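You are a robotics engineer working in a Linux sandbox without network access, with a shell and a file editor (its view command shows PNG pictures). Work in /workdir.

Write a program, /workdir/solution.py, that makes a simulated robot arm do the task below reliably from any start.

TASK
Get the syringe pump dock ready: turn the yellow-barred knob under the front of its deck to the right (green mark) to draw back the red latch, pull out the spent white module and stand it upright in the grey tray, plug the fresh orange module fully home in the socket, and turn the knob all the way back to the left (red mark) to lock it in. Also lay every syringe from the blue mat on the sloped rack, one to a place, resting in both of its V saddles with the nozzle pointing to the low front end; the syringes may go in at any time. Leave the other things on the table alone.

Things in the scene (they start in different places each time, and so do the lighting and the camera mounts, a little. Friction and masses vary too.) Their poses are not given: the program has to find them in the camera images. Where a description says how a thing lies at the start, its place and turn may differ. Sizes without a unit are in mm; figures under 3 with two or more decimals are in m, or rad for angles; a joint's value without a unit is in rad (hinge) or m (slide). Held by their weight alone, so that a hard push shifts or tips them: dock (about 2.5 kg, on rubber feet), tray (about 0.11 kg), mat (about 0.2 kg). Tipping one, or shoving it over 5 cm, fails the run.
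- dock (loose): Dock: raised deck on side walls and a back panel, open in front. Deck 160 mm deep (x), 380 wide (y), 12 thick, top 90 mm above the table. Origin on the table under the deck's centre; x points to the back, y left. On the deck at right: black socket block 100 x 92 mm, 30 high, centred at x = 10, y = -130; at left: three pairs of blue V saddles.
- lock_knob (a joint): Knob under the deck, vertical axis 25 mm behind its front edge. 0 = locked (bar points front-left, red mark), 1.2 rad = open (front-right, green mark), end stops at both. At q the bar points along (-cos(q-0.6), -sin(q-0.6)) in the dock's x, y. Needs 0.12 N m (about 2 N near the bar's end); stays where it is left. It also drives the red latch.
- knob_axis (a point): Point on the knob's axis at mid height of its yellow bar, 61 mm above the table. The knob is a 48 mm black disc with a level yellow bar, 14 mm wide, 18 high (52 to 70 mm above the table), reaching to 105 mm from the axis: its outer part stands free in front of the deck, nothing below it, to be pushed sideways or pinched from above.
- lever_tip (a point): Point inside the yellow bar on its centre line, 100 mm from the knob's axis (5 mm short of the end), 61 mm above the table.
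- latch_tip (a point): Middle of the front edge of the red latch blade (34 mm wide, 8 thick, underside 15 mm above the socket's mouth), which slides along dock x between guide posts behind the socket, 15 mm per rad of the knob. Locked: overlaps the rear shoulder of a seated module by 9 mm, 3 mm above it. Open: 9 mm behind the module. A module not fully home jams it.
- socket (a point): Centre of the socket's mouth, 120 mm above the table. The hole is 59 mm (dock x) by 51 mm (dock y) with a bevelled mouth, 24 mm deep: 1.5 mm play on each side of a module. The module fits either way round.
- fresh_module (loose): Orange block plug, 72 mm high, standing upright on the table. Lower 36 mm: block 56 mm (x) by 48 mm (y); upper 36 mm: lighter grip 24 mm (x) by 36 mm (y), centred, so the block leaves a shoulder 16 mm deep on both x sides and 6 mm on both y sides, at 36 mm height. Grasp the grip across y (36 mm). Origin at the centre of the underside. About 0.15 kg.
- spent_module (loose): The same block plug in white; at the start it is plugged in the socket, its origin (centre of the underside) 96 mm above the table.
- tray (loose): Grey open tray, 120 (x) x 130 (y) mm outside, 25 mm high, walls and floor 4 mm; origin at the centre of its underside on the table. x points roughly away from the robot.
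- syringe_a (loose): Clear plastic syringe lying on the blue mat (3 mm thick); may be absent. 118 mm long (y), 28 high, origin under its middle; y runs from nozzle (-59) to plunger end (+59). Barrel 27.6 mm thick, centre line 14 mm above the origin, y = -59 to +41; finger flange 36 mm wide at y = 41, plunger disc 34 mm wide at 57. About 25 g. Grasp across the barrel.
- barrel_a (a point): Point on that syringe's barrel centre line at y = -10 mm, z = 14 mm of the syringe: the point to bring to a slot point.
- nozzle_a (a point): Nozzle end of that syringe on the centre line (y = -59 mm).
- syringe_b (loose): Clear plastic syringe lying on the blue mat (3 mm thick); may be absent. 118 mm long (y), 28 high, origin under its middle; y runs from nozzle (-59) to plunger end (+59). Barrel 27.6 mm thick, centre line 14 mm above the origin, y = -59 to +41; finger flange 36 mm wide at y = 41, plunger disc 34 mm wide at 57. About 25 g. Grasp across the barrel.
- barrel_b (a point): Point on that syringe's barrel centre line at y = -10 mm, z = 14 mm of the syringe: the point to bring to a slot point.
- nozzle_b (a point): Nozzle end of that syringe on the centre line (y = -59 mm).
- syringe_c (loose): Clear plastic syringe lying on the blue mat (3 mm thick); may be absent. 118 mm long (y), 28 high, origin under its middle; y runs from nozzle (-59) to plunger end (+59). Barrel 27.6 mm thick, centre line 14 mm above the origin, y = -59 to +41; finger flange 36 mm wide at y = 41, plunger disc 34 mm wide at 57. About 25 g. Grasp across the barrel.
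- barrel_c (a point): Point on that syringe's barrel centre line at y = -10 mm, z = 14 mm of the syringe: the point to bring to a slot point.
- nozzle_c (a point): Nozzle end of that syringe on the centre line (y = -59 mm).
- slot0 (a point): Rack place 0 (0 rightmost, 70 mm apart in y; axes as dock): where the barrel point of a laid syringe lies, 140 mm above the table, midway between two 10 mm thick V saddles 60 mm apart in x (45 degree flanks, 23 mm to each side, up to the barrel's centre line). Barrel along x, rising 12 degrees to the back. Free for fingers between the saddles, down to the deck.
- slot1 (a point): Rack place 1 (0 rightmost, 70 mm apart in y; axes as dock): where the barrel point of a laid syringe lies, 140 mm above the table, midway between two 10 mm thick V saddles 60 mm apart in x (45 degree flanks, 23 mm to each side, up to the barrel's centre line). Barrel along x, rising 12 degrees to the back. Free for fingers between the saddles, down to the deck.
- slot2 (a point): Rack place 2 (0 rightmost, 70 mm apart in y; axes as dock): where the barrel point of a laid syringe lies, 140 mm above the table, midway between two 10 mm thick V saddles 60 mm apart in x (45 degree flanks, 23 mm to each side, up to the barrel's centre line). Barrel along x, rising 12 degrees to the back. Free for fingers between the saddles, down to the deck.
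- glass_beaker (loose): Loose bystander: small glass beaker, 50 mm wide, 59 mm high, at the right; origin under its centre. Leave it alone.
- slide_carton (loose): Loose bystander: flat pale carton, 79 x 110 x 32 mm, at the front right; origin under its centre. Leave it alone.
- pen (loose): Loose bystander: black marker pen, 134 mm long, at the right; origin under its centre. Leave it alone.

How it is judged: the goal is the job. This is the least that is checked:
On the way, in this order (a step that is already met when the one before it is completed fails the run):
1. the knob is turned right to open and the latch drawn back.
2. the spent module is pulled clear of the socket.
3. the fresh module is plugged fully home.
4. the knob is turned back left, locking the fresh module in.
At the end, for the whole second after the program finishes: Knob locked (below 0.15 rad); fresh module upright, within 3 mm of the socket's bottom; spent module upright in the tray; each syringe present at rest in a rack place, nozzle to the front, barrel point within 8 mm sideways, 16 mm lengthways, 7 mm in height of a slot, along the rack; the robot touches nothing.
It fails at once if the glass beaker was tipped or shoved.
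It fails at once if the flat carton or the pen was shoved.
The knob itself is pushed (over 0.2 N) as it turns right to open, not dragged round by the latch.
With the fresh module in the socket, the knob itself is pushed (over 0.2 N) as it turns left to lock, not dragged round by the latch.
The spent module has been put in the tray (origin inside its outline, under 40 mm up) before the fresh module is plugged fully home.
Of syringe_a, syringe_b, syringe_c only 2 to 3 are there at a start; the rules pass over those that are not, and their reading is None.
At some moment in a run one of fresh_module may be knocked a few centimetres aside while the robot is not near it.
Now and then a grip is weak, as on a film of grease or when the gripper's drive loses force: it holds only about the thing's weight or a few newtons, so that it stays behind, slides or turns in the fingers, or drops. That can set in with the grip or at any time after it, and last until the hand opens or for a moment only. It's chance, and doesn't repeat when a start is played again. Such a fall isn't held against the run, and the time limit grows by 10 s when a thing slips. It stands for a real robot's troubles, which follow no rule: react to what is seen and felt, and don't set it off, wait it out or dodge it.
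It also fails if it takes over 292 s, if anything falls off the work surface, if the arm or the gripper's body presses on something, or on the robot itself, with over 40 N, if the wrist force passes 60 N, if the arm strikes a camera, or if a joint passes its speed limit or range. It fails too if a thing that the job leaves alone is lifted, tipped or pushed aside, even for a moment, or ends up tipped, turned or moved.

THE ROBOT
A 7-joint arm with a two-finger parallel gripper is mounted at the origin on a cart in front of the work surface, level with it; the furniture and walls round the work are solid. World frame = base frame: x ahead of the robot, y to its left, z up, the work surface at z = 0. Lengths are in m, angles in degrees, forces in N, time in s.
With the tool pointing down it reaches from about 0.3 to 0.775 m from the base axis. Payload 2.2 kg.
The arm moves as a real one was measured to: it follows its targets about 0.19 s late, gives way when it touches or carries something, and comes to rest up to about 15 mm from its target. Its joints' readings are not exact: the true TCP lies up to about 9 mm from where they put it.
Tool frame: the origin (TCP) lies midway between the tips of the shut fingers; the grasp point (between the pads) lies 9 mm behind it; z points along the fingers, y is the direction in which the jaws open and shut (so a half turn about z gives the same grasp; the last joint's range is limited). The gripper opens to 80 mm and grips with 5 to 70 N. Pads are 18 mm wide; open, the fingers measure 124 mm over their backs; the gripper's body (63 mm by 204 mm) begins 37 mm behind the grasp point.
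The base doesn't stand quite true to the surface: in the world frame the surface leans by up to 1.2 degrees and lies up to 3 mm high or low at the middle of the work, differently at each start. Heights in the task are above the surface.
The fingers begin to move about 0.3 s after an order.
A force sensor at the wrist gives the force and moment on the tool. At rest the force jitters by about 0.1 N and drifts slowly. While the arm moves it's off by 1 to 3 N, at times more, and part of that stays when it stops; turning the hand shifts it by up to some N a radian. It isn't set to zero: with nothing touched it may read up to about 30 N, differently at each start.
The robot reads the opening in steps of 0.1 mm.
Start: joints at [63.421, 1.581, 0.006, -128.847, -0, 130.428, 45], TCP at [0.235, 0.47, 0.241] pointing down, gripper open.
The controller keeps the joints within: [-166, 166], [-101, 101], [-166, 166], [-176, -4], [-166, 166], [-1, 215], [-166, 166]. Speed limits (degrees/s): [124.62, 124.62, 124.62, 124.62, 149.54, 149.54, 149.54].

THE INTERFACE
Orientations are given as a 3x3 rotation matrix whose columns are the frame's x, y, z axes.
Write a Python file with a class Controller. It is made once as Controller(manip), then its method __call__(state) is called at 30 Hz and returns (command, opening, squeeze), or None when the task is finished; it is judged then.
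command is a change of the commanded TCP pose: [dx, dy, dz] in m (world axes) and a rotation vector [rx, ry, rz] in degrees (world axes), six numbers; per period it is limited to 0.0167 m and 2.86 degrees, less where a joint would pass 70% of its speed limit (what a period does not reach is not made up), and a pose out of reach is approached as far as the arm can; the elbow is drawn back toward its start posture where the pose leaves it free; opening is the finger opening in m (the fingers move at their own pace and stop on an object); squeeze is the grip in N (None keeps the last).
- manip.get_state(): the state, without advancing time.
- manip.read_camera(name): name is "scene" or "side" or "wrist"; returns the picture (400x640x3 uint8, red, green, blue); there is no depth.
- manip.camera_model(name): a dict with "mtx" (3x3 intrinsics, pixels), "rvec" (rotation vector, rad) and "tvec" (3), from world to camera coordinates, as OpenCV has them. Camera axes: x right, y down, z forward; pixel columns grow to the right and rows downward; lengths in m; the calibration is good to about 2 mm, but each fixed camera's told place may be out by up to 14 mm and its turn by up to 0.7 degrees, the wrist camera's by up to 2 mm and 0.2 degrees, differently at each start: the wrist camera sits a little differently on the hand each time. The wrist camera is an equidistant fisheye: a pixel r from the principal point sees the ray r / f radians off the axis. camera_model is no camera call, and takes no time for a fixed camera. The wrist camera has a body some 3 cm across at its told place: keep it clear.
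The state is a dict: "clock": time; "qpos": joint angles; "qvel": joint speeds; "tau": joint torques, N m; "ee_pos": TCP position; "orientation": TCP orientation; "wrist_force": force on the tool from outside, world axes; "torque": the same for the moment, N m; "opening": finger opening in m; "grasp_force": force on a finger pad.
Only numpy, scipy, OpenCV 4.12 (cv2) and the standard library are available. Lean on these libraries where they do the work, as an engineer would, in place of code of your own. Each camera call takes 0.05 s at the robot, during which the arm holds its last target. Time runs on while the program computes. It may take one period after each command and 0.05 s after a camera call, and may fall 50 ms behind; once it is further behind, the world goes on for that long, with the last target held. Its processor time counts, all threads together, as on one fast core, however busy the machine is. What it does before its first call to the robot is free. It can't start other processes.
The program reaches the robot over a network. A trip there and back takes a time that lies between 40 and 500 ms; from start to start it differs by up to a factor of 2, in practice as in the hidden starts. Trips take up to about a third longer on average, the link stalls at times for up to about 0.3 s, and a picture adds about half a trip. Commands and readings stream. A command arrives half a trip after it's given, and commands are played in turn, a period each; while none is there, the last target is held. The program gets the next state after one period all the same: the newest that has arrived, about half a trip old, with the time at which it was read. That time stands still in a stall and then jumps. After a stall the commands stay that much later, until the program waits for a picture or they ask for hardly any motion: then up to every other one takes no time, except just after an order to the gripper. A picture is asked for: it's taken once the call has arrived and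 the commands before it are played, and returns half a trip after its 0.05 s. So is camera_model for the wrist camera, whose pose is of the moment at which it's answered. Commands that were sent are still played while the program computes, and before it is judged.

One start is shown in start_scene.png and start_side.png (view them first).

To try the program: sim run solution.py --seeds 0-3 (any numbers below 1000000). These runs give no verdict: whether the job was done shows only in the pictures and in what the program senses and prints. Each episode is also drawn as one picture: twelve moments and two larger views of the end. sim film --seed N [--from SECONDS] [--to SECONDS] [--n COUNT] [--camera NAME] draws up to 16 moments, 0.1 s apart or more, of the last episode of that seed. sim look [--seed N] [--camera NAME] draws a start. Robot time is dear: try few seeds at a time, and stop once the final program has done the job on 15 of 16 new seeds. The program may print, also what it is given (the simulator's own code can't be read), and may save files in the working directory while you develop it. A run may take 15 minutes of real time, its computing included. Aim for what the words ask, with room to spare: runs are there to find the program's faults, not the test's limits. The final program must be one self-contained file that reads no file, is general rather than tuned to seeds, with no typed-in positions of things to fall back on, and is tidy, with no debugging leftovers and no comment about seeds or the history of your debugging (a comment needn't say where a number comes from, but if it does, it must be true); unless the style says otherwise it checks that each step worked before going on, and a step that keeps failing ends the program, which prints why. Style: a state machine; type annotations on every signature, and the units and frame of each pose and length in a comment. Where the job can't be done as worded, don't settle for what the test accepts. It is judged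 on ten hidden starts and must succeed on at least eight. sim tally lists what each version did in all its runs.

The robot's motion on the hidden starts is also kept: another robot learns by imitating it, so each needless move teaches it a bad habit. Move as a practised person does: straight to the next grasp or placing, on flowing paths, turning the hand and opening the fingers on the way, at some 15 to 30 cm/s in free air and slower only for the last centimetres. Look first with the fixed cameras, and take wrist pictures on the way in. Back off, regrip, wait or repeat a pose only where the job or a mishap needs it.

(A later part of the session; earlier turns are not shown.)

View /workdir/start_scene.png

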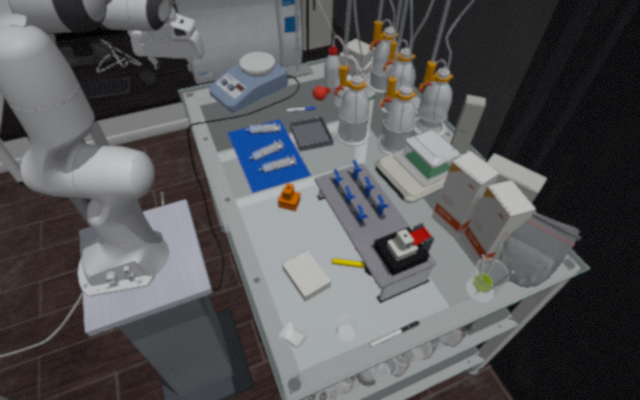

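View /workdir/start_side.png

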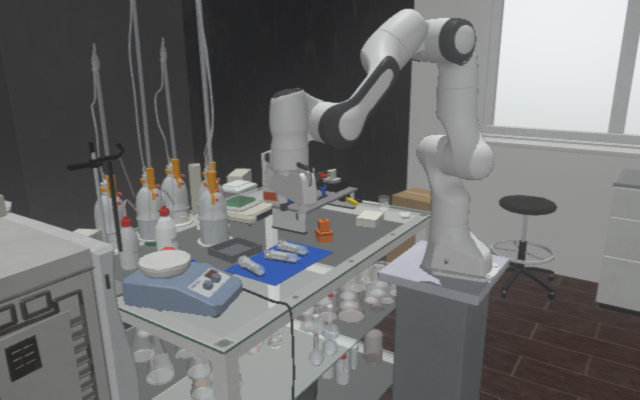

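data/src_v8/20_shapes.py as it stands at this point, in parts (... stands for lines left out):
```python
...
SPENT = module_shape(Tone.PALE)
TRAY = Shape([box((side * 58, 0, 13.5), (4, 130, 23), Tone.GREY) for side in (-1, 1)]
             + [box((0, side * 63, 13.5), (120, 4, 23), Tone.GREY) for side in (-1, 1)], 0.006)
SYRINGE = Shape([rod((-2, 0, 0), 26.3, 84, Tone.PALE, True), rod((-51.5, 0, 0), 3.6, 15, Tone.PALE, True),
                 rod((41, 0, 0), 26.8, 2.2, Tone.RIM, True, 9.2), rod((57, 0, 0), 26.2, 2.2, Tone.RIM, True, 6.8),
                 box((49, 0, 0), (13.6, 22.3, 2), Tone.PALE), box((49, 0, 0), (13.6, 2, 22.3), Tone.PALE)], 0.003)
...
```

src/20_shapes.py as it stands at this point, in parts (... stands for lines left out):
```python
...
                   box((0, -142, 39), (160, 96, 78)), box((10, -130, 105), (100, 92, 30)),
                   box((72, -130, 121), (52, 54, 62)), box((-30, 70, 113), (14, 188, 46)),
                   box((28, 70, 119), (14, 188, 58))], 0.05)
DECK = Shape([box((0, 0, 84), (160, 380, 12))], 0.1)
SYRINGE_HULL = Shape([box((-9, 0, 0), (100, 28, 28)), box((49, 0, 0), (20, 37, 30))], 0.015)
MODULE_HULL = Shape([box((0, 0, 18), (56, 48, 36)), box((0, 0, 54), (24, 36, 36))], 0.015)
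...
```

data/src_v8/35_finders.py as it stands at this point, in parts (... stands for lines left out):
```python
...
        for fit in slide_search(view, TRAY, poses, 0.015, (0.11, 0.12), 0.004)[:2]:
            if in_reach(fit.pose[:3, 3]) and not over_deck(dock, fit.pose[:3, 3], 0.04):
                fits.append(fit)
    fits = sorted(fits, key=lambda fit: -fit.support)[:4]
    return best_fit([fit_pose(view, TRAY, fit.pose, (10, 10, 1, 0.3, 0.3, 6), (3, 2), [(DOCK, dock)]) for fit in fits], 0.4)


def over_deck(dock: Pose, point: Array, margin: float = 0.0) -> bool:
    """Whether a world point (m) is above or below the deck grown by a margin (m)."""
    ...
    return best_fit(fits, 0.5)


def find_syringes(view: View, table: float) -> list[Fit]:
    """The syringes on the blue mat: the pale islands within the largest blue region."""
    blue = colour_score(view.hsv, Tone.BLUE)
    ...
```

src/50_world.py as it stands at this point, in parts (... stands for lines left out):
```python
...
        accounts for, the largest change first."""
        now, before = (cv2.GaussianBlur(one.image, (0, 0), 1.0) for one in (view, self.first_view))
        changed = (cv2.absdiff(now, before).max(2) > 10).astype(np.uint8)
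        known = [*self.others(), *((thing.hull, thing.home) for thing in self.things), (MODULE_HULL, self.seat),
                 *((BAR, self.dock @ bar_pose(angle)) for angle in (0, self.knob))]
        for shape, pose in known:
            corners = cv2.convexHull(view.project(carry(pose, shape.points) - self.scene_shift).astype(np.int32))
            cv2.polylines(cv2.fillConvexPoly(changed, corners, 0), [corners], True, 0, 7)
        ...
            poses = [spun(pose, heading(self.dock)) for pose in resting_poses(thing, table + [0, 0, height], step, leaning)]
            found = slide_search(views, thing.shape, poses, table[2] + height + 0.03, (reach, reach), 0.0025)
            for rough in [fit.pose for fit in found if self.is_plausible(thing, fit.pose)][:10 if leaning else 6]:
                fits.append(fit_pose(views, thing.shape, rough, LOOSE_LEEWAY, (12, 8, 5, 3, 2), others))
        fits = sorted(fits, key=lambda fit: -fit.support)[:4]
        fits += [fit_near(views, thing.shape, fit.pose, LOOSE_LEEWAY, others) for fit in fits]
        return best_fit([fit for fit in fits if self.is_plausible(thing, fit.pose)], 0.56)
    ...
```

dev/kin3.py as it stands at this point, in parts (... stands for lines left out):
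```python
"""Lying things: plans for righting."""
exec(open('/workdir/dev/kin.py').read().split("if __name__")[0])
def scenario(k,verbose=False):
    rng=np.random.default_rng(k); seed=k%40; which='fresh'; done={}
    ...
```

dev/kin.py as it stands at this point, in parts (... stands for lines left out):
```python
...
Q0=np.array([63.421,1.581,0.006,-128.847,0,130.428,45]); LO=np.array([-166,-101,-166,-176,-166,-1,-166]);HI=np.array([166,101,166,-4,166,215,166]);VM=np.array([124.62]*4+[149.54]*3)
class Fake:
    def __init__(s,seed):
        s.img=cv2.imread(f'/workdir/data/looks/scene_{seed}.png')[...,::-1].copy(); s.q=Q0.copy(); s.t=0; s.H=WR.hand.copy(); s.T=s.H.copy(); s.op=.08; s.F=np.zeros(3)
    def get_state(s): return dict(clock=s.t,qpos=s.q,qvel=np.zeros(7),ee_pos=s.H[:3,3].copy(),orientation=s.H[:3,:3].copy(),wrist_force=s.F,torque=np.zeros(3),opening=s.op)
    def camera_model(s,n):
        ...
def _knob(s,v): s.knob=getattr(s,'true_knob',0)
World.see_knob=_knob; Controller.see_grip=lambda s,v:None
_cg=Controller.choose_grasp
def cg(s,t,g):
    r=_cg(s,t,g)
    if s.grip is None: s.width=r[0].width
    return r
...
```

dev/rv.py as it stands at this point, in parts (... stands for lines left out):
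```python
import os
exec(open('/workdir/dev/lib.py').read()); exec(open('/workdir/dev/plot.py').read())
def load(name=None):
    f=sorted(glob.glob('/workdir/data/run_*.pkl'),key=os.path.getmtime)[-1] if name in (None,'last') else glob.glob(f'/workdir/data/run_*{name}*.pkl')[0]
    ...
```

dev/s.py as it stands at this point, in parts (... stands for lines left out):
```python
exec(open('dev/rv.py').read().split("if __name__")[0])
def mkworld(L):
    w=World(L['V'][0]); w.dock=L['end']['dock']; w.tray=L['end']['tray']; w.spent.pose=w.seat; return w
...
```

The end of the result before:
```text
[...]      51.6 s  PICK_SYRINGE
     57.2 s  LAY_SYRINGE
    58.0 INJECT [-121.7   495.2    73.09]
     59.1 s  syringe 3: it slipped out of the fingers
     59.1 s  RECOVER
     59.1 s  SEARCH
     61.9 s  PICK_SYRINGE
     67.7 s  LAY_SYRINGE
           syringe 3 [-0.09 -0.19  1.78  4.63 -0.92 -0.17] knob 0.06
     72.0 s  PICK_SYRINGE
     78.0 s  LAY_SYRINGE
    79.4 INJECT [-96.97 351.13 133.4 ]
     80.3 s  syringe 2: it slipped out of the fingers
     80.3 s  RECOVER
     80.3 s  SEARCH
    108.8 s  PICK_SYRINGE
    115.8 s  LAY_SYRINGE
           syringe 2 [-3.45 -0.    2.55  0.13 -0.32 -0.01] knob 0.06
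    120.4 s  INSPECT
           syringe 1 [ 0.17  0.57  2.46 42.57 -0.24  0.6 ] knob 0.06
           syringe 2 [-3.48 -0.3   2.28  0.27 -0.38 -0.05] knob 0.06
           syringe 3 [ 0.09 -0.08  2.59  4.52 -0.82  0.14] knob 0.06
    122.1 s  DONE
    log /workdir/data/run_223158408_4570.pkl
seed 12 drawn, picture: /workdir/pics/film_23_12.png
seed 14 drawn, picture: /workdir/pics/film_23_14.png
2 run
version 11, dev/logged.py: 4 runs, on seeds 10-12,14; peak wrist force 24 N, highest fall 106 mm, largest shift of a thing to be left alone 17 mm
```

```bash
cd /workdir && python3 dev/rv.py 222875884 | cut -c1-90 | grep -v TRAY; cp data/z.png data/a.png; python3 dev/rv.py 223222293 | cut -c1-90 | head -16;  python3 dev/raw.py 223222293 3 4 5 6 7 8; cp data/z.png data/b.png; for s in 10 11; do sim film --seed $s --from 0 --to $([ $s = 10 ] && echo 76 || echo 191) --n 2 --camera scene; done; python3 - <<'E'
import cv2,glob,os,numpy as np
f=sorted(glob.glob('/workdir/pics/*'),key=os.path.getmtime)[-2:]
out=[]
for n in f:
    im=cv2.imread(n); h,w=im.shape[:2]; a,b=im[:,:w//2],im[:,w//2:]
    out.append(np.hstack([b,np.clip((b.astype(float)-a)*4+128,0,255).astype(np.uint8)]))
cv2.imwrite('/workdir/data/z.png',np.vstack(out))
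a=cv2.imread('/workdir/data/a.png'); print(a.shape)
E
```

View /workdir/data/a.png

View /workdir/data/b.png

View /workdir/data/z.png

```text
0 t=0.0 qv=0 DOCK 0.80 [ 554.87 -153.15   -0.69] [-7.74 -0.   -0.26] d [ 1.93  2.59 -0.69 
0 t=0.0 qv=0 FRESH 0.84 [441.74 -35.91  -0.4 ] [104.31  -0.07  -0.12] d [-0.28  1.11 -0.4 
0 t=0.0 qv=0 SYRINGE 0.86 [428.75 164.73  16.91] [-3.6   0.02 -0.01] d [ -4.49   3.52  -0.
1 t=4.4 qv=8 DOCK 0.84 [ 576.81 -152.26    2.  ] [-7.88 -1.33 -0.94] d [ 3.17 -1.41  2.68 
3 t=9.3 qv=1 DOCK 0.80 [ 576.83 -155.14   -0.05] [-7.88 -1.65 -1.2 ] d [ 0.37 -2.82 -2.1  
3 t=9.3 qv=1 SPENT 0.84 [ 566.44 -282.58   98.56] [-8.16 -1.46 -0.95] d [ 0.03  0.3  -0.34
4 t=16.2 qv=1 SPENT 0.72 [ 439.54 -114.38   11.08] [-9.79 -7.88 84.14] d [ -0.58  -0.96   
6 t=26.7 qv=7 SPENT 0.88 [ 430.35 -105.92   21.15] [-10.07  -0.86  89.79] d [-9.01 12.05 -
7 t=30.4 qv=5 SPENT 0.84 [ 433.58 -111.49   20.76] [-9.87 -1.98 89.05] d [ 4.14 -0.47  4.9
8 t=34.6 qv=1 SPENT 0.73 [ 437.2  -111.12   16.24] [-11.33  -1.42  88.01] d [-0.83 -1.58 -
10 t=42.7 qv=1 SPENT 0.90 [ 434.37 -107.82   22.84] [-10.26  -1.89  89.39] d [-3.25  6.77 
11 t=45.1 qv=8 SPENT 0.84 [ 433.63 -111.51   20.8 ] [-9.82 -2.07 88.98] d [-0.14 -2.07  3.
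12 t=49.7 qv=4 SPENT 0.75 [ 436.68 -110.96   17.45] [-11.22  -0.93  88.6 ] d [-3.78 -2.49 
14 t=53.6 qv=1 SPENT 0.87 [ 434.35 -108.39   22.67] [-10.29  -1.7   89.24] d [-2.69  5.31 
15 t=57.3 qv=8 SPENT 0.83 [ 433.54 -111.87   20.82] [-10.6   -1.44  89.27] d [-0.23 -1.89 
16 t=59.6 qv=2 SPENT 0.90 [ 433.38 -109.1    20.73] [-10.29  -1.73  89.1 ] d [-0.68 -0.05 
17 t=67.1 qv=6 SPENT 0.91 [404.81  21.23  65.79] [-179.6    -0.72   90.07] d [-0.34 -0.13 
18 t=68.2 qv=4 SPENT 0.52 [419.69  15.28  55.57] [-103.22   -0.44   91.8 ] d [ 2.65  1.22 
19 t=73.0 qv=8 SPENT 0.66 [394.37  23.56  17.86] [ 32.44  84.74 -70.22] d [  8.59  -7.67  
21 t=83.0 qv=7 SPENT 0.83 [390.07  18.51  20.87] [ 73.41  88.33 -30.15] d [-3.57  5.01 -3.
22 t=89.5 qv=1 SPENT 0.68 [406.7   50.19  24.11] [149.85   1.15   1.88] d [-0.21  1.93 -8.
23 t=91.9 qv=1 SPENT 0.72 [407.95  57.15 -20.02] [149.78  -0.23  -0.48] d [-0.02  2.17 -0.
24 t=93.9 qv=2 SPENT 0.56 [420.81  53.68  -2.26] [-32.72  -9.48  -1.15] d [-1.03 -0.48 17.
25 t=95.9 qv=1 SPENT 0.61 [421.34  65.21  -9.09] [148.9    1.76  -5.37] d [-0.25 -8.54  0.
28 t=107.2 qv=6 SPENT 0.60 [420.68  65.78  -9.19] [150.24   1.31  -5.57] d [-3.17 -5.08 -0
30 t=112.4 qv=5 SPENT 0.51 [ 631.04 -290.69  170.92] [  0.89  -2.24 162.41] d [ 13.23   0.
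32 t=118.5 qv=1 SPENT 0.45 [ 562.5  -294.64   95.78] [75.53  2.33 12.99] d [ 0.92  0.02  2
34 t=126.3 qv=3 SPENT 0.84 [414.61  60.01  -2.32] [-29.47  -2.06   0.36] d [-1.11  4.98  7
35 t=130.9 qv=1 SPENT 0.86 [603.61 239.97  50.85] [-12.33  -1.69  -0.09] d [-1.    1.08 -0
36 t=132.8 qv=1 SPENT 0.82 [615.89 257.65   2.31] [-10.6   -1.4    0.13] d [ 0.85 -0.76  0
37 t=132.8 qv=1 FRESH 0.84 [439.52  -6.01  -0.41] [107.57  -0.07  -0.11] d [-0.44  1.42 -0
38 t=136.6 qv=6 FRESH 0.96 [462.74   1.95  -3.06] [110.88   1.11  -1.06] d [ 6.43 -3.3   3
39 t=143.4 qv=1 FRESH 0.45 [ 406.4  -200.21   16.26] [54.96  0.07 89.18] d [ 2.19 -7.6  -8
42 t=158.0 qv=10 FRESH 0.67 [ 438.83 -219.73   18.46] [-125.05    0.71   93.8 ] d [  6.81 
44 t=163.0 qv=1 FRESH 0.94 [ 438.26 -218.87   24.32] [-125.11   -0.06   91.84] d [-0.46  5
45 t=166.8 qv=1 FRESH 0.80 [ 438.89 -220.94   20.47] [-128.51   -1.52   91.96] d [  9.18  
47 t=170.2 qv=1 FRESH 0.93 [ 437.94 -219.03   23.28] [-127.71    0.04   91.7 ] d [-0.83  2
48 t=173.7 qv=1 FRESH 0.77 [ 439.15 -220.98   21.15] [-129.95   -1.4    92.71] d [0.   0.3
50 t=177.3 qv=1 FRESH 0.93 [ 437.91 -219.08   23.46] [-129.03   -0.08   91.7 ] d [-0.6   2
51 t=180.9 qv=1 FRESH 0.80 [ 440.57 -220.88   20.9 ] [-129.78   -1.26   92.6 ] d [ 1.32  0
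53 t=184.6 qv=1 FRESH 0.93 [ 439.16 -218.95   23.2 ] [-128.69    0.19   91.84] d [-0.53  2
54 t=188.3 qv=1 FRESH 0.76 [ 443.82 -220.14   20.97] [-127.72   -1.42   92.16] d [-9.81  0
trip 0 slow ticks [(0.0, 0.72), (4.1, 0.19), (11.0, 0.35), (17.4, 9.48), (26.6, 0.16), (30
0 t=0.0 qv=0 DOCK 0.72 [ 584.28 -124.28   -0.47] [-5.43 -0.03 -0.21] d [ 0.29 -0.73 -0.47 
0 t=0.0 qv=0 TRAY 0.84 [612.43 262.3   -0.66] [-0.88 -0.07  0.02] d [ 2.47  2.5  -0.18  0.
0 t=0.0 qv=0 FRESH 0.79 [428.6   29.78  -0.25] [54.18 -0.06  0.09] d [ 0.96  1.27 -0.25  0
0 t=0.0 qv=0 SYRINGE 0.85 [434.75 243.98  16.92] [-15.59   0.     0.01] d [ 0.87 -0.61 -0.
1 t=4.5 qv=7 DOCK 0.75 [ 592.11 -126.02    8.02] [-5.31 -1.68 -0.72] d [ 7.96 -1.02  8.48 
2 t=7.5 qv=2 SYRINGE 0.92 [459.62 358.72  19.26] [-1.01 -2.36 -0.92] d [ 1.04 -1.52  4.95 
3 t=13.8 qv=0 SYRINGE 0.74 [ 653.69 -216.13   52.32] [-97.61 -21.67  -7.  ] d [-0.92 -0.37
5 t=22.3 qv=1 SYRINGE 0.52 [ 594.87 -226.55  114.27] [170.43   3.01  82.54] d [-0.01 -0.07
8 t=37.0 qv=9 SYRINGE 0.54 [361.49 -50.54  13.58] [-178.69    1.36   11.49] d [ 4.19  0.07
10 t=42.2 qv=0 SYRINGE 0.50 [471.64 146.21  44.35] [120.03  50.37  46.82] d [-0.45  1.34  
12 t=49.6 qv=2 SYRINGE 0.54 [ 569.61 -243.25  141.25] [ 74.31  61.3  -23.91] d [  8.01   0
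15 t=63.0 qv=5 SYRINGE 0.51 [361.59 -50.9   11.65] [-178.42    0.75  -30.05] d [ 3.98  0.8
17 t=67.5 qv=0 SYRINGE 0.49 [557.6   -4.65 149.25] [90.46 -5.9  51.3 ] d [-0.55 -0.13  0.1
19 t=74.5 qv=3 SYRINGE 0.56 [ 585.97 -300.52  111.17] [171.86  -1.   -33.23] d [-5.98  0.2
22 t=88.6 qv=8 SYRINGE 0.55 [361.54 -50.79  12.77] [-178.7     1.14    5.67] d [ 4.27 -0.6
24 t=93.4 qv=0 SYRINGE 0.46 [549.63   6.15 147.39] [-31.46  60.   -18.57] d [ 14.02   2.23
picture: /workdir/pics/part_11_10.png
picture: /workdir/pics/part_12_11.png
(3900, 1920, 3)
```

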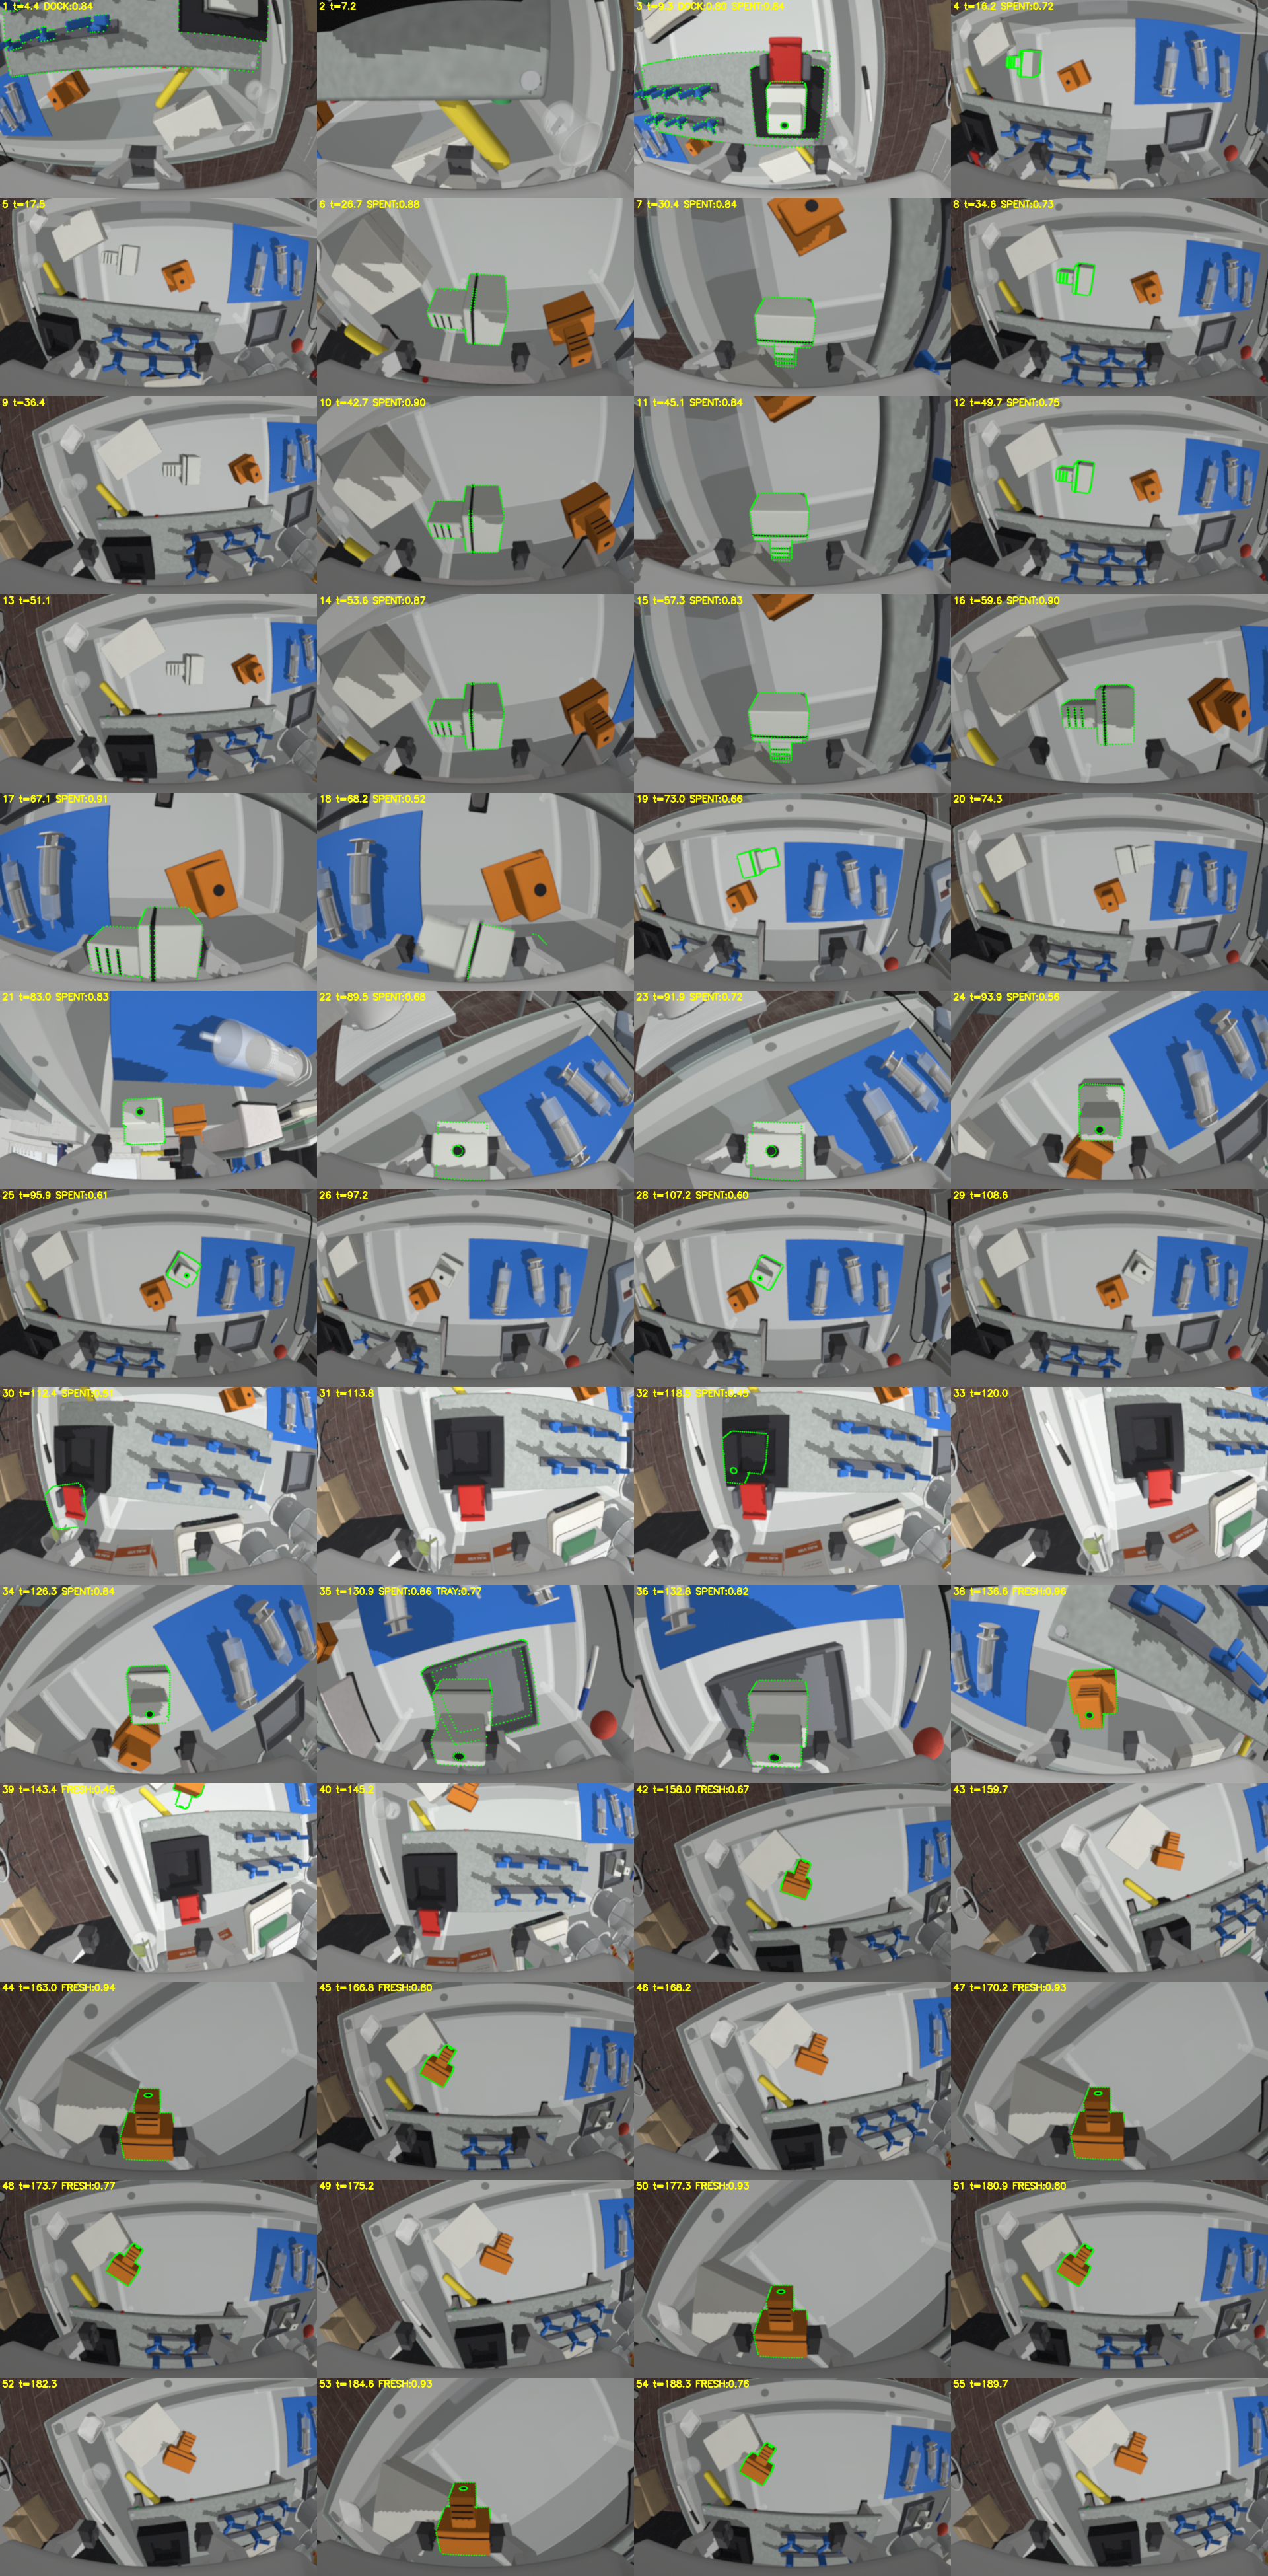

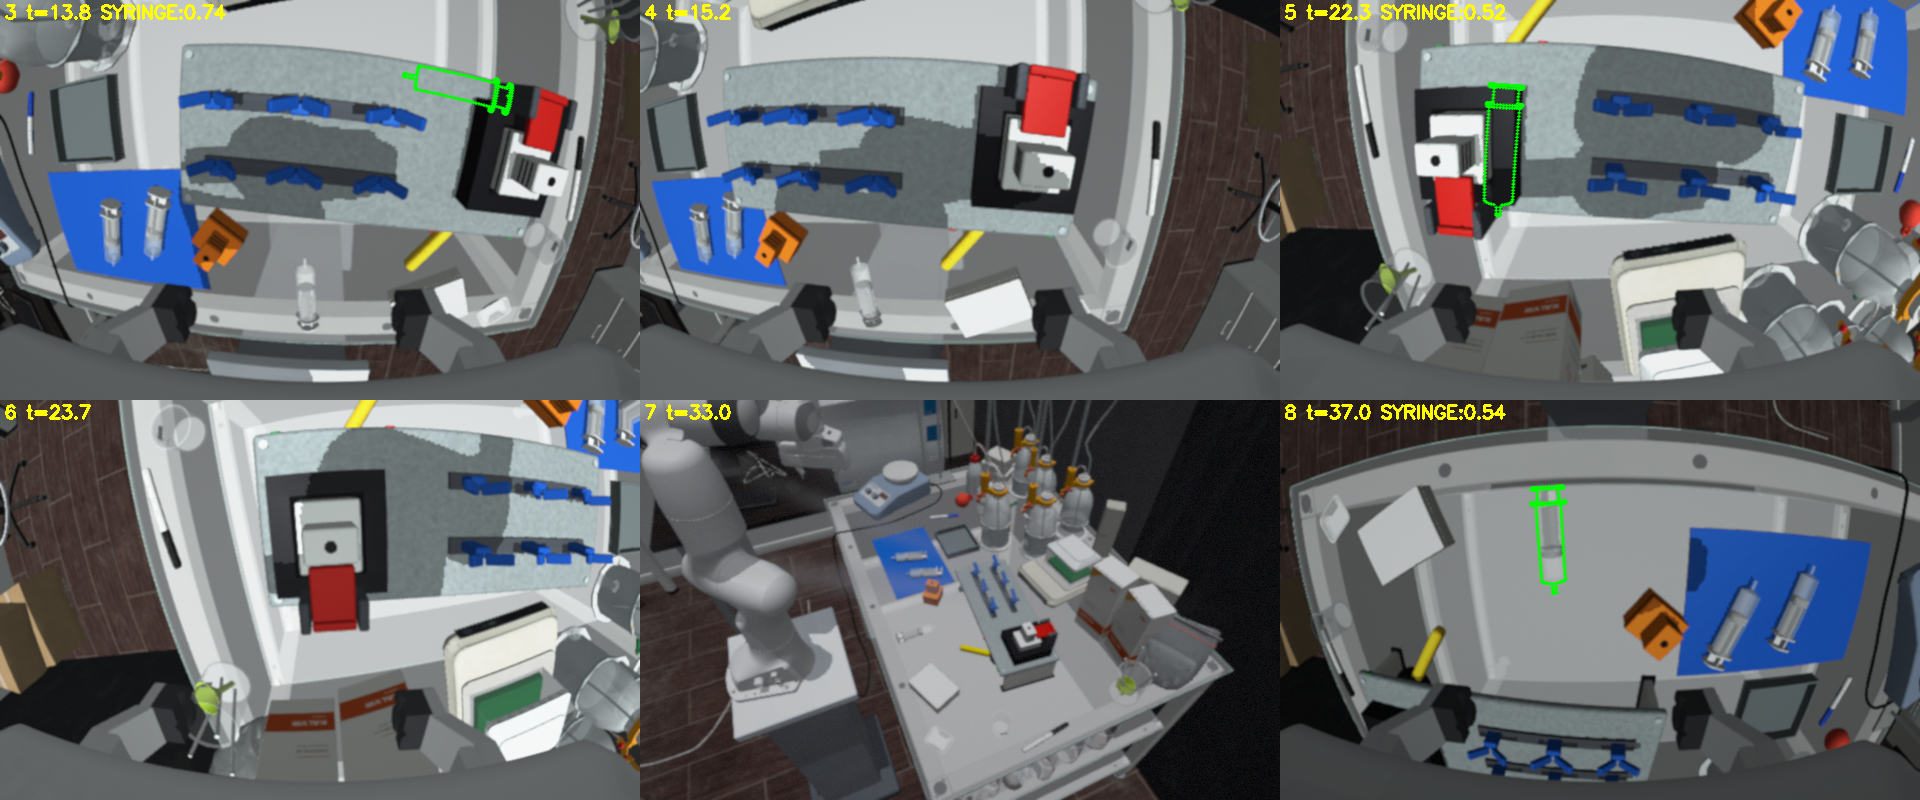

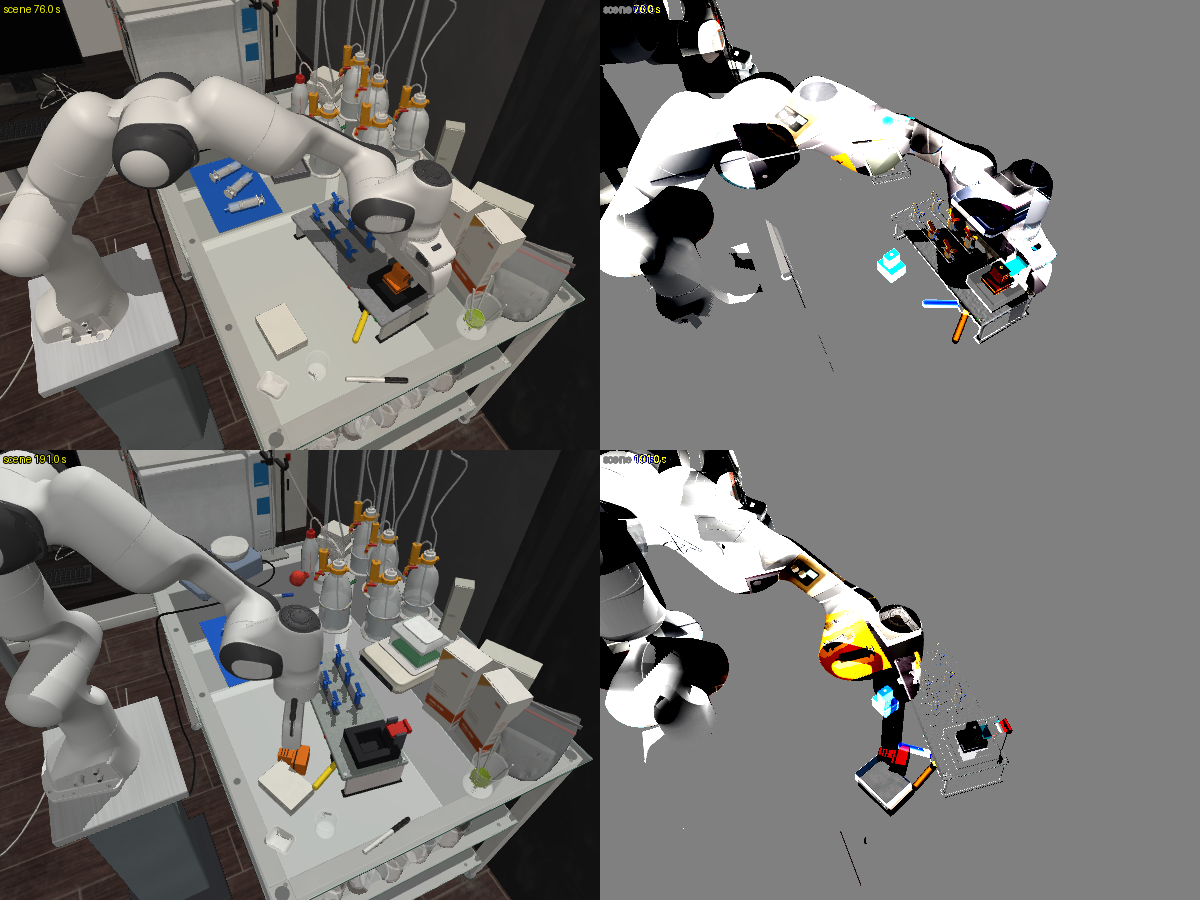

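```bash
cd /workdir && python3 - <<'E'
exec(open('dev/edit.py').read())
sub('src/20_shapes.py',[("SYRINGE = Shape(","CARTON = Shape([box((0, 0, 16), (79, 110, 32), Tone.PALE)], 0.006)\nSYRINGE = Shape("),
("DECK = Shape(","LATCH_SWEEP = Shape([box((63, -130, 141), (76, 36, 16))], 0.1)\nDECK = Shape(")])
sub('src/35_finders.py',[('''def find_syringes(''','''def find_carton(view: View, dock: Pose) -> Fit | None:
    """The carton in a fixed camera's picture, sought in front of the dock's right half."""
    poses = [dock @ pose_of((-0.19, -0.16, 0), yaw) for yaw in range(0, 180, 9)]
    found = slide_search([view], CARTON, poses, 0.02, (0.13, 0.15), 0.004)
    return best_fit([fit_pose([view], CARTON, fit.pose, (10, 10, 1, 0.3, 0.3, 6), (3, 2)) for fit in found[:5]], 0.5)


def find_syringes(''')])
sub('src/50_world.py',[
("        self.spent = Thing(","        self.bystanders: list[Placed] = []\n        self.spent = Thing("),
("(BEHIND_TRAY, pose_of(self.tray[:3, 3])), *self.others(but)]","(BEHIND_TRAY, pose_of(self.tray[:3, 3])), *self.bystanders, *self.others(but)]"),
('''    def see_knob(''','''    def see_carton(self) -> None:
        """Find the carton in the first picture; it matters only if something has fallen near it."""
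        fit = find_carton(self.first_view, self.first_dock)
        self.bystanders = [(CARTON, self.from_scene(fit.pose))] if fit else []

    def see_knock(self, view: View) -> None:
        """Follow a fresh module that is still untouched in a scene picture: it may have been knocked aside."""
        fit = find_fresh(view, self.first_dock)
        if fit is not None:
            self.fresh.pose = self.from_scene(fit.pose)

    def see_knob('''),
("(MODULE_HULL, self.seat),\n","(MODULE_HULL, self.seat),\n                 (LATCH_SWEEP, self.dock),\n"),
("""                fits.append(fit_pose(views, thing.shape, rough, LOOSE_LEEWAY, (12, 8, 5, 3, 2), others))
""","""                fits.append(weighed(fit_pose(views, thing.shape, rough, LOOSE_LEEWAY, (12, 8, 5, 3, 2), others)))
"""),
(("        fits = sorted(fits, key=lambda fit: -fit.support)[:4]\n        fits += [fit_near","    def is_plausible"),'''        fits = sorted(fits, key=lambda fit: -fit.support)[:4]
        return best_fit(fits + [weighed(fit_near(views, thing.shape, fit.pose, LOOSE_LEEWAY, others)) for fit in fits], 0.4)

'''),
("""        others, fits = self.hiding(thing), []
        table =""","""        others, fits = self.hiding(thing), []

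        def weighed(fit: Fit) -> Fit:
            \"\"\"The fit with less support if much of it is hidden, and none if the thing cannot lie so.\"\"\"
            shown, whole = (sum(len(contour(view, thing.shape, fit.pose, cover)[0]) for view in views) for cover in (others, ()))
            return Fit(fit.pose, fit.support * min(1.0, shown / (0.7 * whole + 1)) * self.is_plausible(thing, fit.pose))

        table ="""),
("    dropped: bool = False  # it may lie anyhow\n","    dropped: bool = False  # it may lie anyhow\n    touched: bool = False  # the fingers have closed on it\n"),
])
sub('src/60_task.py',[
("""        if fresh.pose is fresh.home:
            fit = find_fresh(self.arm.fixed_view("scene"), world.first_dock)
            fresh.pose = fresh.home = world.from_scene(fit.pose) if fit else fresh.pose
""","""        if not (fresh.touched or fresh.dropped):
            world.see_knock(self.arm.fixed_view("scene"))
"""),
("""        width = yield from self.close_on(aim_for(hand), grasp, squeeze)
""","""        width = yield from self.close_on(aim_for(hand), grasp, squeeze)
        thing.touched = True
"""),
("def choose_grasp(self, pose: Pose, grasps: Sequence[Grasp]) -> tuple[Grasp, float]:\n        \"\"\"The best of some grasps on the thing worked on, if it is at a world pose (m), and its cost (degrees).\"\"\"",
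 "def choose_grasp(self, pose: Pose, grasps: Sequence[Grasp], lined_up: bool = False) -> tuple[Grasp, float]:\n        \"\"\"The best of some grasps on the thing worked on, if it is at a world pose (m), and its cost\n        (degrees). Once the hand is `lined_up`, it takes a good reason to turn it another way.\"\"\""),
("        index, cost = self.cheapest(aims, [grasp.cost for grasp in grasps], surcharge)\n",
 "        turned = np.abs(np.array(aims) - self.arm.aim)[:, 3:].max(1) > SMALL_TURN\n        index, cost = self.cheapest(aims, [grasp.cost for grasp in grasps] + lined_up * turned * REGRASP_COST, surcharge)\n"),
("self.choose_grasp(thing.pose, grasps(thing)) if looks_left","self.choose_grasp(thing.pose, grasps(thing), True) if looks_left"),
("np.abs(change[3:]).max() < 25:","np.abs(change[3:]).max() <= SMALL_TURN:"),
("MAX_SLANT = 62.0 ","SMALL_TURN = 25.0       # degrees that the hand can turn while it comes in\nMAX_SLANT = 62.0 "),
(("        thing = self.thing\n        fits = [(yield from self.look_round","        thing.pose, thing.lost = fit.pose, False"),'''        world, thing = self.world, self.thing
        world.see_carton()
        fits = [(yield from self.look_round(thing.centre, 0.12))]
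        if not best_fit(fits, 0.68):
            yield from self.travel(self.start)
            yield from self.arm.settle()
            changes = world.changes(self.arm.fixed_view("scene"))[:3]

            def confirmed(fit: Fit | None) -> Fit | None:
                """The sighting, with more support if it is where something has changed."""
                near = fit and any(np.linalg.norm((carry(fit.pose, thing.hull.centre) - point)[:2]) < 0.045 for point in changes)
                return Fit(fit.pose, fit.support + 0.2) if near else fit

            fits = [confirmed(fits[0])]
            for middle in changes:
                if not best_fit(fits, 0.68):
                    fits.append(confirmed((yield from self.look_round(middle, 0.07))))
        fit = best_fit(fits, 0.56)
        if fit is None:
            raise Mishap("it cannot be found")
'''),
("""        mat = np.mean([syringe.home[:3, 3] for syringe in world.syringes], 0)
        sites""","""        if not world.fresh.touched:
            world.see_knock(self.arm.fixed_view("scene"))
        mat = np.mean([syringe.home[:3, 3] for syringe in world.syringes], 0)
        sites"""),
("""        view = yield from self.set_down(spot)
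        self.way_out *= 1.5
        thing.dropped = True
        world.see(view, thing)
""","""        yield from self.set_down(spot)
        thing.pose, thing.dropped, self.way_out = spot, True, 1.5 * self.way_out
"""),
# the picture after letting go is taken by whoever checks it
("    def set_down(self, pose: Pose) -> Steps[View]:","    def set_down(self, pose: Pose) -> Steps[None]:"),
("        return (yield from self.let_go())","        yield from self.let_go()"),
("def let_go(self, spare: float = JAW_SPARE) -> Steps[View]:\n        \"\"\"Open the fingers by `spare` (m), and take a picture of how the thing has come to rest.\"\"\"","def let_go(self, spare: float = JAW_SPARE) -> Steps[None]:\n        \"\"\"Open the fingers by `spare` (m).\"\"\""),
("arm.hand @ grip, False\n        return arm.wrist_view()\n","arm.hand @ grip, False\n"),
("        view = yield from self.set_down(world.tray @ spot)\n        return self.check_placed(view,","        yield from self.set_down(world.tray @ spot)\n        return self.check_placed(self.arm.wrist_view(),"),
("        view = yield from self.let_go(JAW_SPARE if arm.held_width > 0.03 else 0.01)\n","        yield from self.let_go(JAW_SPARE if arm.held_width > 0.03 else 0.01)\n        view = arm.wrist_view()\n"),
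("        view = yield from self.let_go(0.018)\n","        yield from self.let_go(0.018)\n        view = arm.wrist_view()\n"),
])
sub('dev/kin.py',[("def cg(s,t,g):\n    r=_cg(s,t,g)","def cg(s,t,g,*a):\n    r=_cg(s,t,g,*a)")])
E
cat dev/g.py; cat > dev/c.py <<'E'
exec(open('/workdir/dev/lib.py').read())
SC=probe_views(0)[0]; ims=[]
for seed in range(40):
    v=View(cv2.imread(f'/workdir/data/looks/scene_{seed}.png')[...,::-1].copy(),SC.matrix,SC.pose)
    t0=time.process_time(); w=World(v); t1=time.process_time(); f=find_carton(v,w.dock)
    print(seed,'%.2f'%(t1-t0),len(w.syringes),f and ('%.2f'%f.support,np.round(carry(inv(w.dock),f.pose[:3,3])*1e3)[:2]),end=' | ')
    ims.append(draw(v,([(CARTON,f.pose)] if f else [])+[(FRESH,w.fresh.pose),(TRAY,w.tray)]+[(SYRINGE,s.pose) for s in w.syringes],1)[110:350,190:430])
cv2.imwrite('data/z.png',grid(ims,8))
E
OMP_NUM_THREADS=1 python3 dev/c.py; cat > dev/s3.py <<'E'
exec(open('dev/rv.py').read().split("if __name__")[0])
L=load('223222293'); w=World(L['V'][0]); w.calibrate_scene(L['V'][1]); th=w.syringes[2]; th.lost=True
print(np.round(np.array(w.changes(L['V'][7]))*1e3))
for ii,mid,r in (((3,4),(590,-120,0),.12),((8,9),(370,-50,0),.07)):
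    f=w.search([L['V'][i] for i in ii],th,np.array(mid)/1e3,r); print(f and (f.support,fmt(f.pose)))
E
echo; OMP_NUM_THREADS=1 python3 dev/s3.py
```

View /workdir/data/z.png

```text
exec(open('dev/lib.py').read())
V=probe_views(0); sc,wr=V[0],V[2]
ims=[];ims2=[]
for s in range(40):
    v=View(cv2.imread(f'data/looks/scene_{s}.png')[...,::-1].copy(),sc.matrix,sc.pose)
    w=View(cv2.imread(f'data/looks/wrist_{s}.png')[...,::-1].copy(),wr.matrix,wr.pose,wr.hand,.08)
    t=[time.time()];d=find_dock(v);t.append(time.time());tr=find_tray(v,d.pose);t.append(time.time());fr=find_fresh(v,0);t.append(time.time());sy=find_syringes(v,0);t.append(time.time());sw=find_syringes(w,0);t.append(time.time())
    print(s,f'{d.support:.2f}',tr and f'{tr.support:.2f} {heading(tr.pose):.0f}',fr and f'{fr.support:.2f}',sorted([(int(f.pose[1,3]*1e3),int(heading(f.pose)),round(f.support,2)) for f in sy]),sorted([(int(f.pose[1,3]*1e3),int(heading(f.pose)),round(f.support,2)) for f in sw]),np.diff(t))
    it=[(DOCK,d.pose)]+([(TRAY,tr.pose)] if tr else [])+([(FRESH,fr.pose)] if fr else [])
    ims.append(draw(v,it,1)[90:330,200:460]); ims2.append(draw(w,[(SYRINGE,f.pose) for f in sw],1)[90:360,400:640])
cv2.imwrite('data/z.png',grid(ims,8));cv2.imwrite('data/z2.png',grid(ims2,8))
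0 0.43 2 ('0.58', array([-277.,  -73.])) | 1 0.51 2 ('0.60', array([-188.,  -51.])) | 2 0.57 3 ('0.83', array([-212.,  -73.])) | 3 0.67 2 None | 4 0.67 2 ('0.53', array([ -61., -311.])) | 5 0.68 3 ('0.64', array([-204., -130.])) | 6 0.66 2 None | 7 0.67 2 ('0.60', array([-167., -131.])) | 8 0.65 2 ('0.58', array([-250.,  -82.])) | 9 0.69 3 None | 10 0.68 3 None | 11 0.72 3 None | 12 0.70 3 None | 13 0.66 2 ('0.87', array([-259., -142.])) | 14 0.75 3 None | 15 0.74 3 ('0.50', array([-104., -298.])) | 16 0.36 2 ('0.51', array([-244.,  -79.])) | 17 0.42 3 None | 18 0.39 2 None | 19 0.39 2 None | 20 0.41 2 None | 21 0.53 3 ('0.60', array([-253.,  -91.])) | 22 0.43 3 ('0.56', array([-247.,  -34.])) | 23 0.50 3 None | 24 0.41 2 ('0.94', array([-240.,  -58.])) | 25 0.47 2 None | 26 0.44 3 ('0.64', array([-261.,  -55.])) | 27 0.41 2 ('0.68', array([-233.,  -44.])) | 28 0.59 3 ('0.57', array([-225., -118.])) | 29 0.69 3 None | 30 0.53 3 ('0.60', array([-278.,  -71.])) | 31 0.49 3 ('0.61', array([-189.,   -4.])) | 32 0.54 2 ('0.57', array([-208.,  -58.])) | 33 0.63 3 ('0.65', array([-268.,  -90.])) | 34 0.61 3 ('0.64', array([-228., -139.])) | 35 0.55 3 ('0.92', array([-247.,  -25.])) | 36 0.54 2 ('0.72', array([-212.,  -73.])) | 37 0.55 3 None | 38 0.45 2 None | 39 0.51 2 None | 
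[[351. -69.  25.]
 [488.  70.  25.]]
(np.float64(0.5381452818573567), '[ 601.5  -223.02  135.19] [-4.95 -4.26 53.05]')
(np.float64(0.5433578832515001), '[361.47 -50.66  11.9 ] [-178.81    0.95   -3.14]')
```

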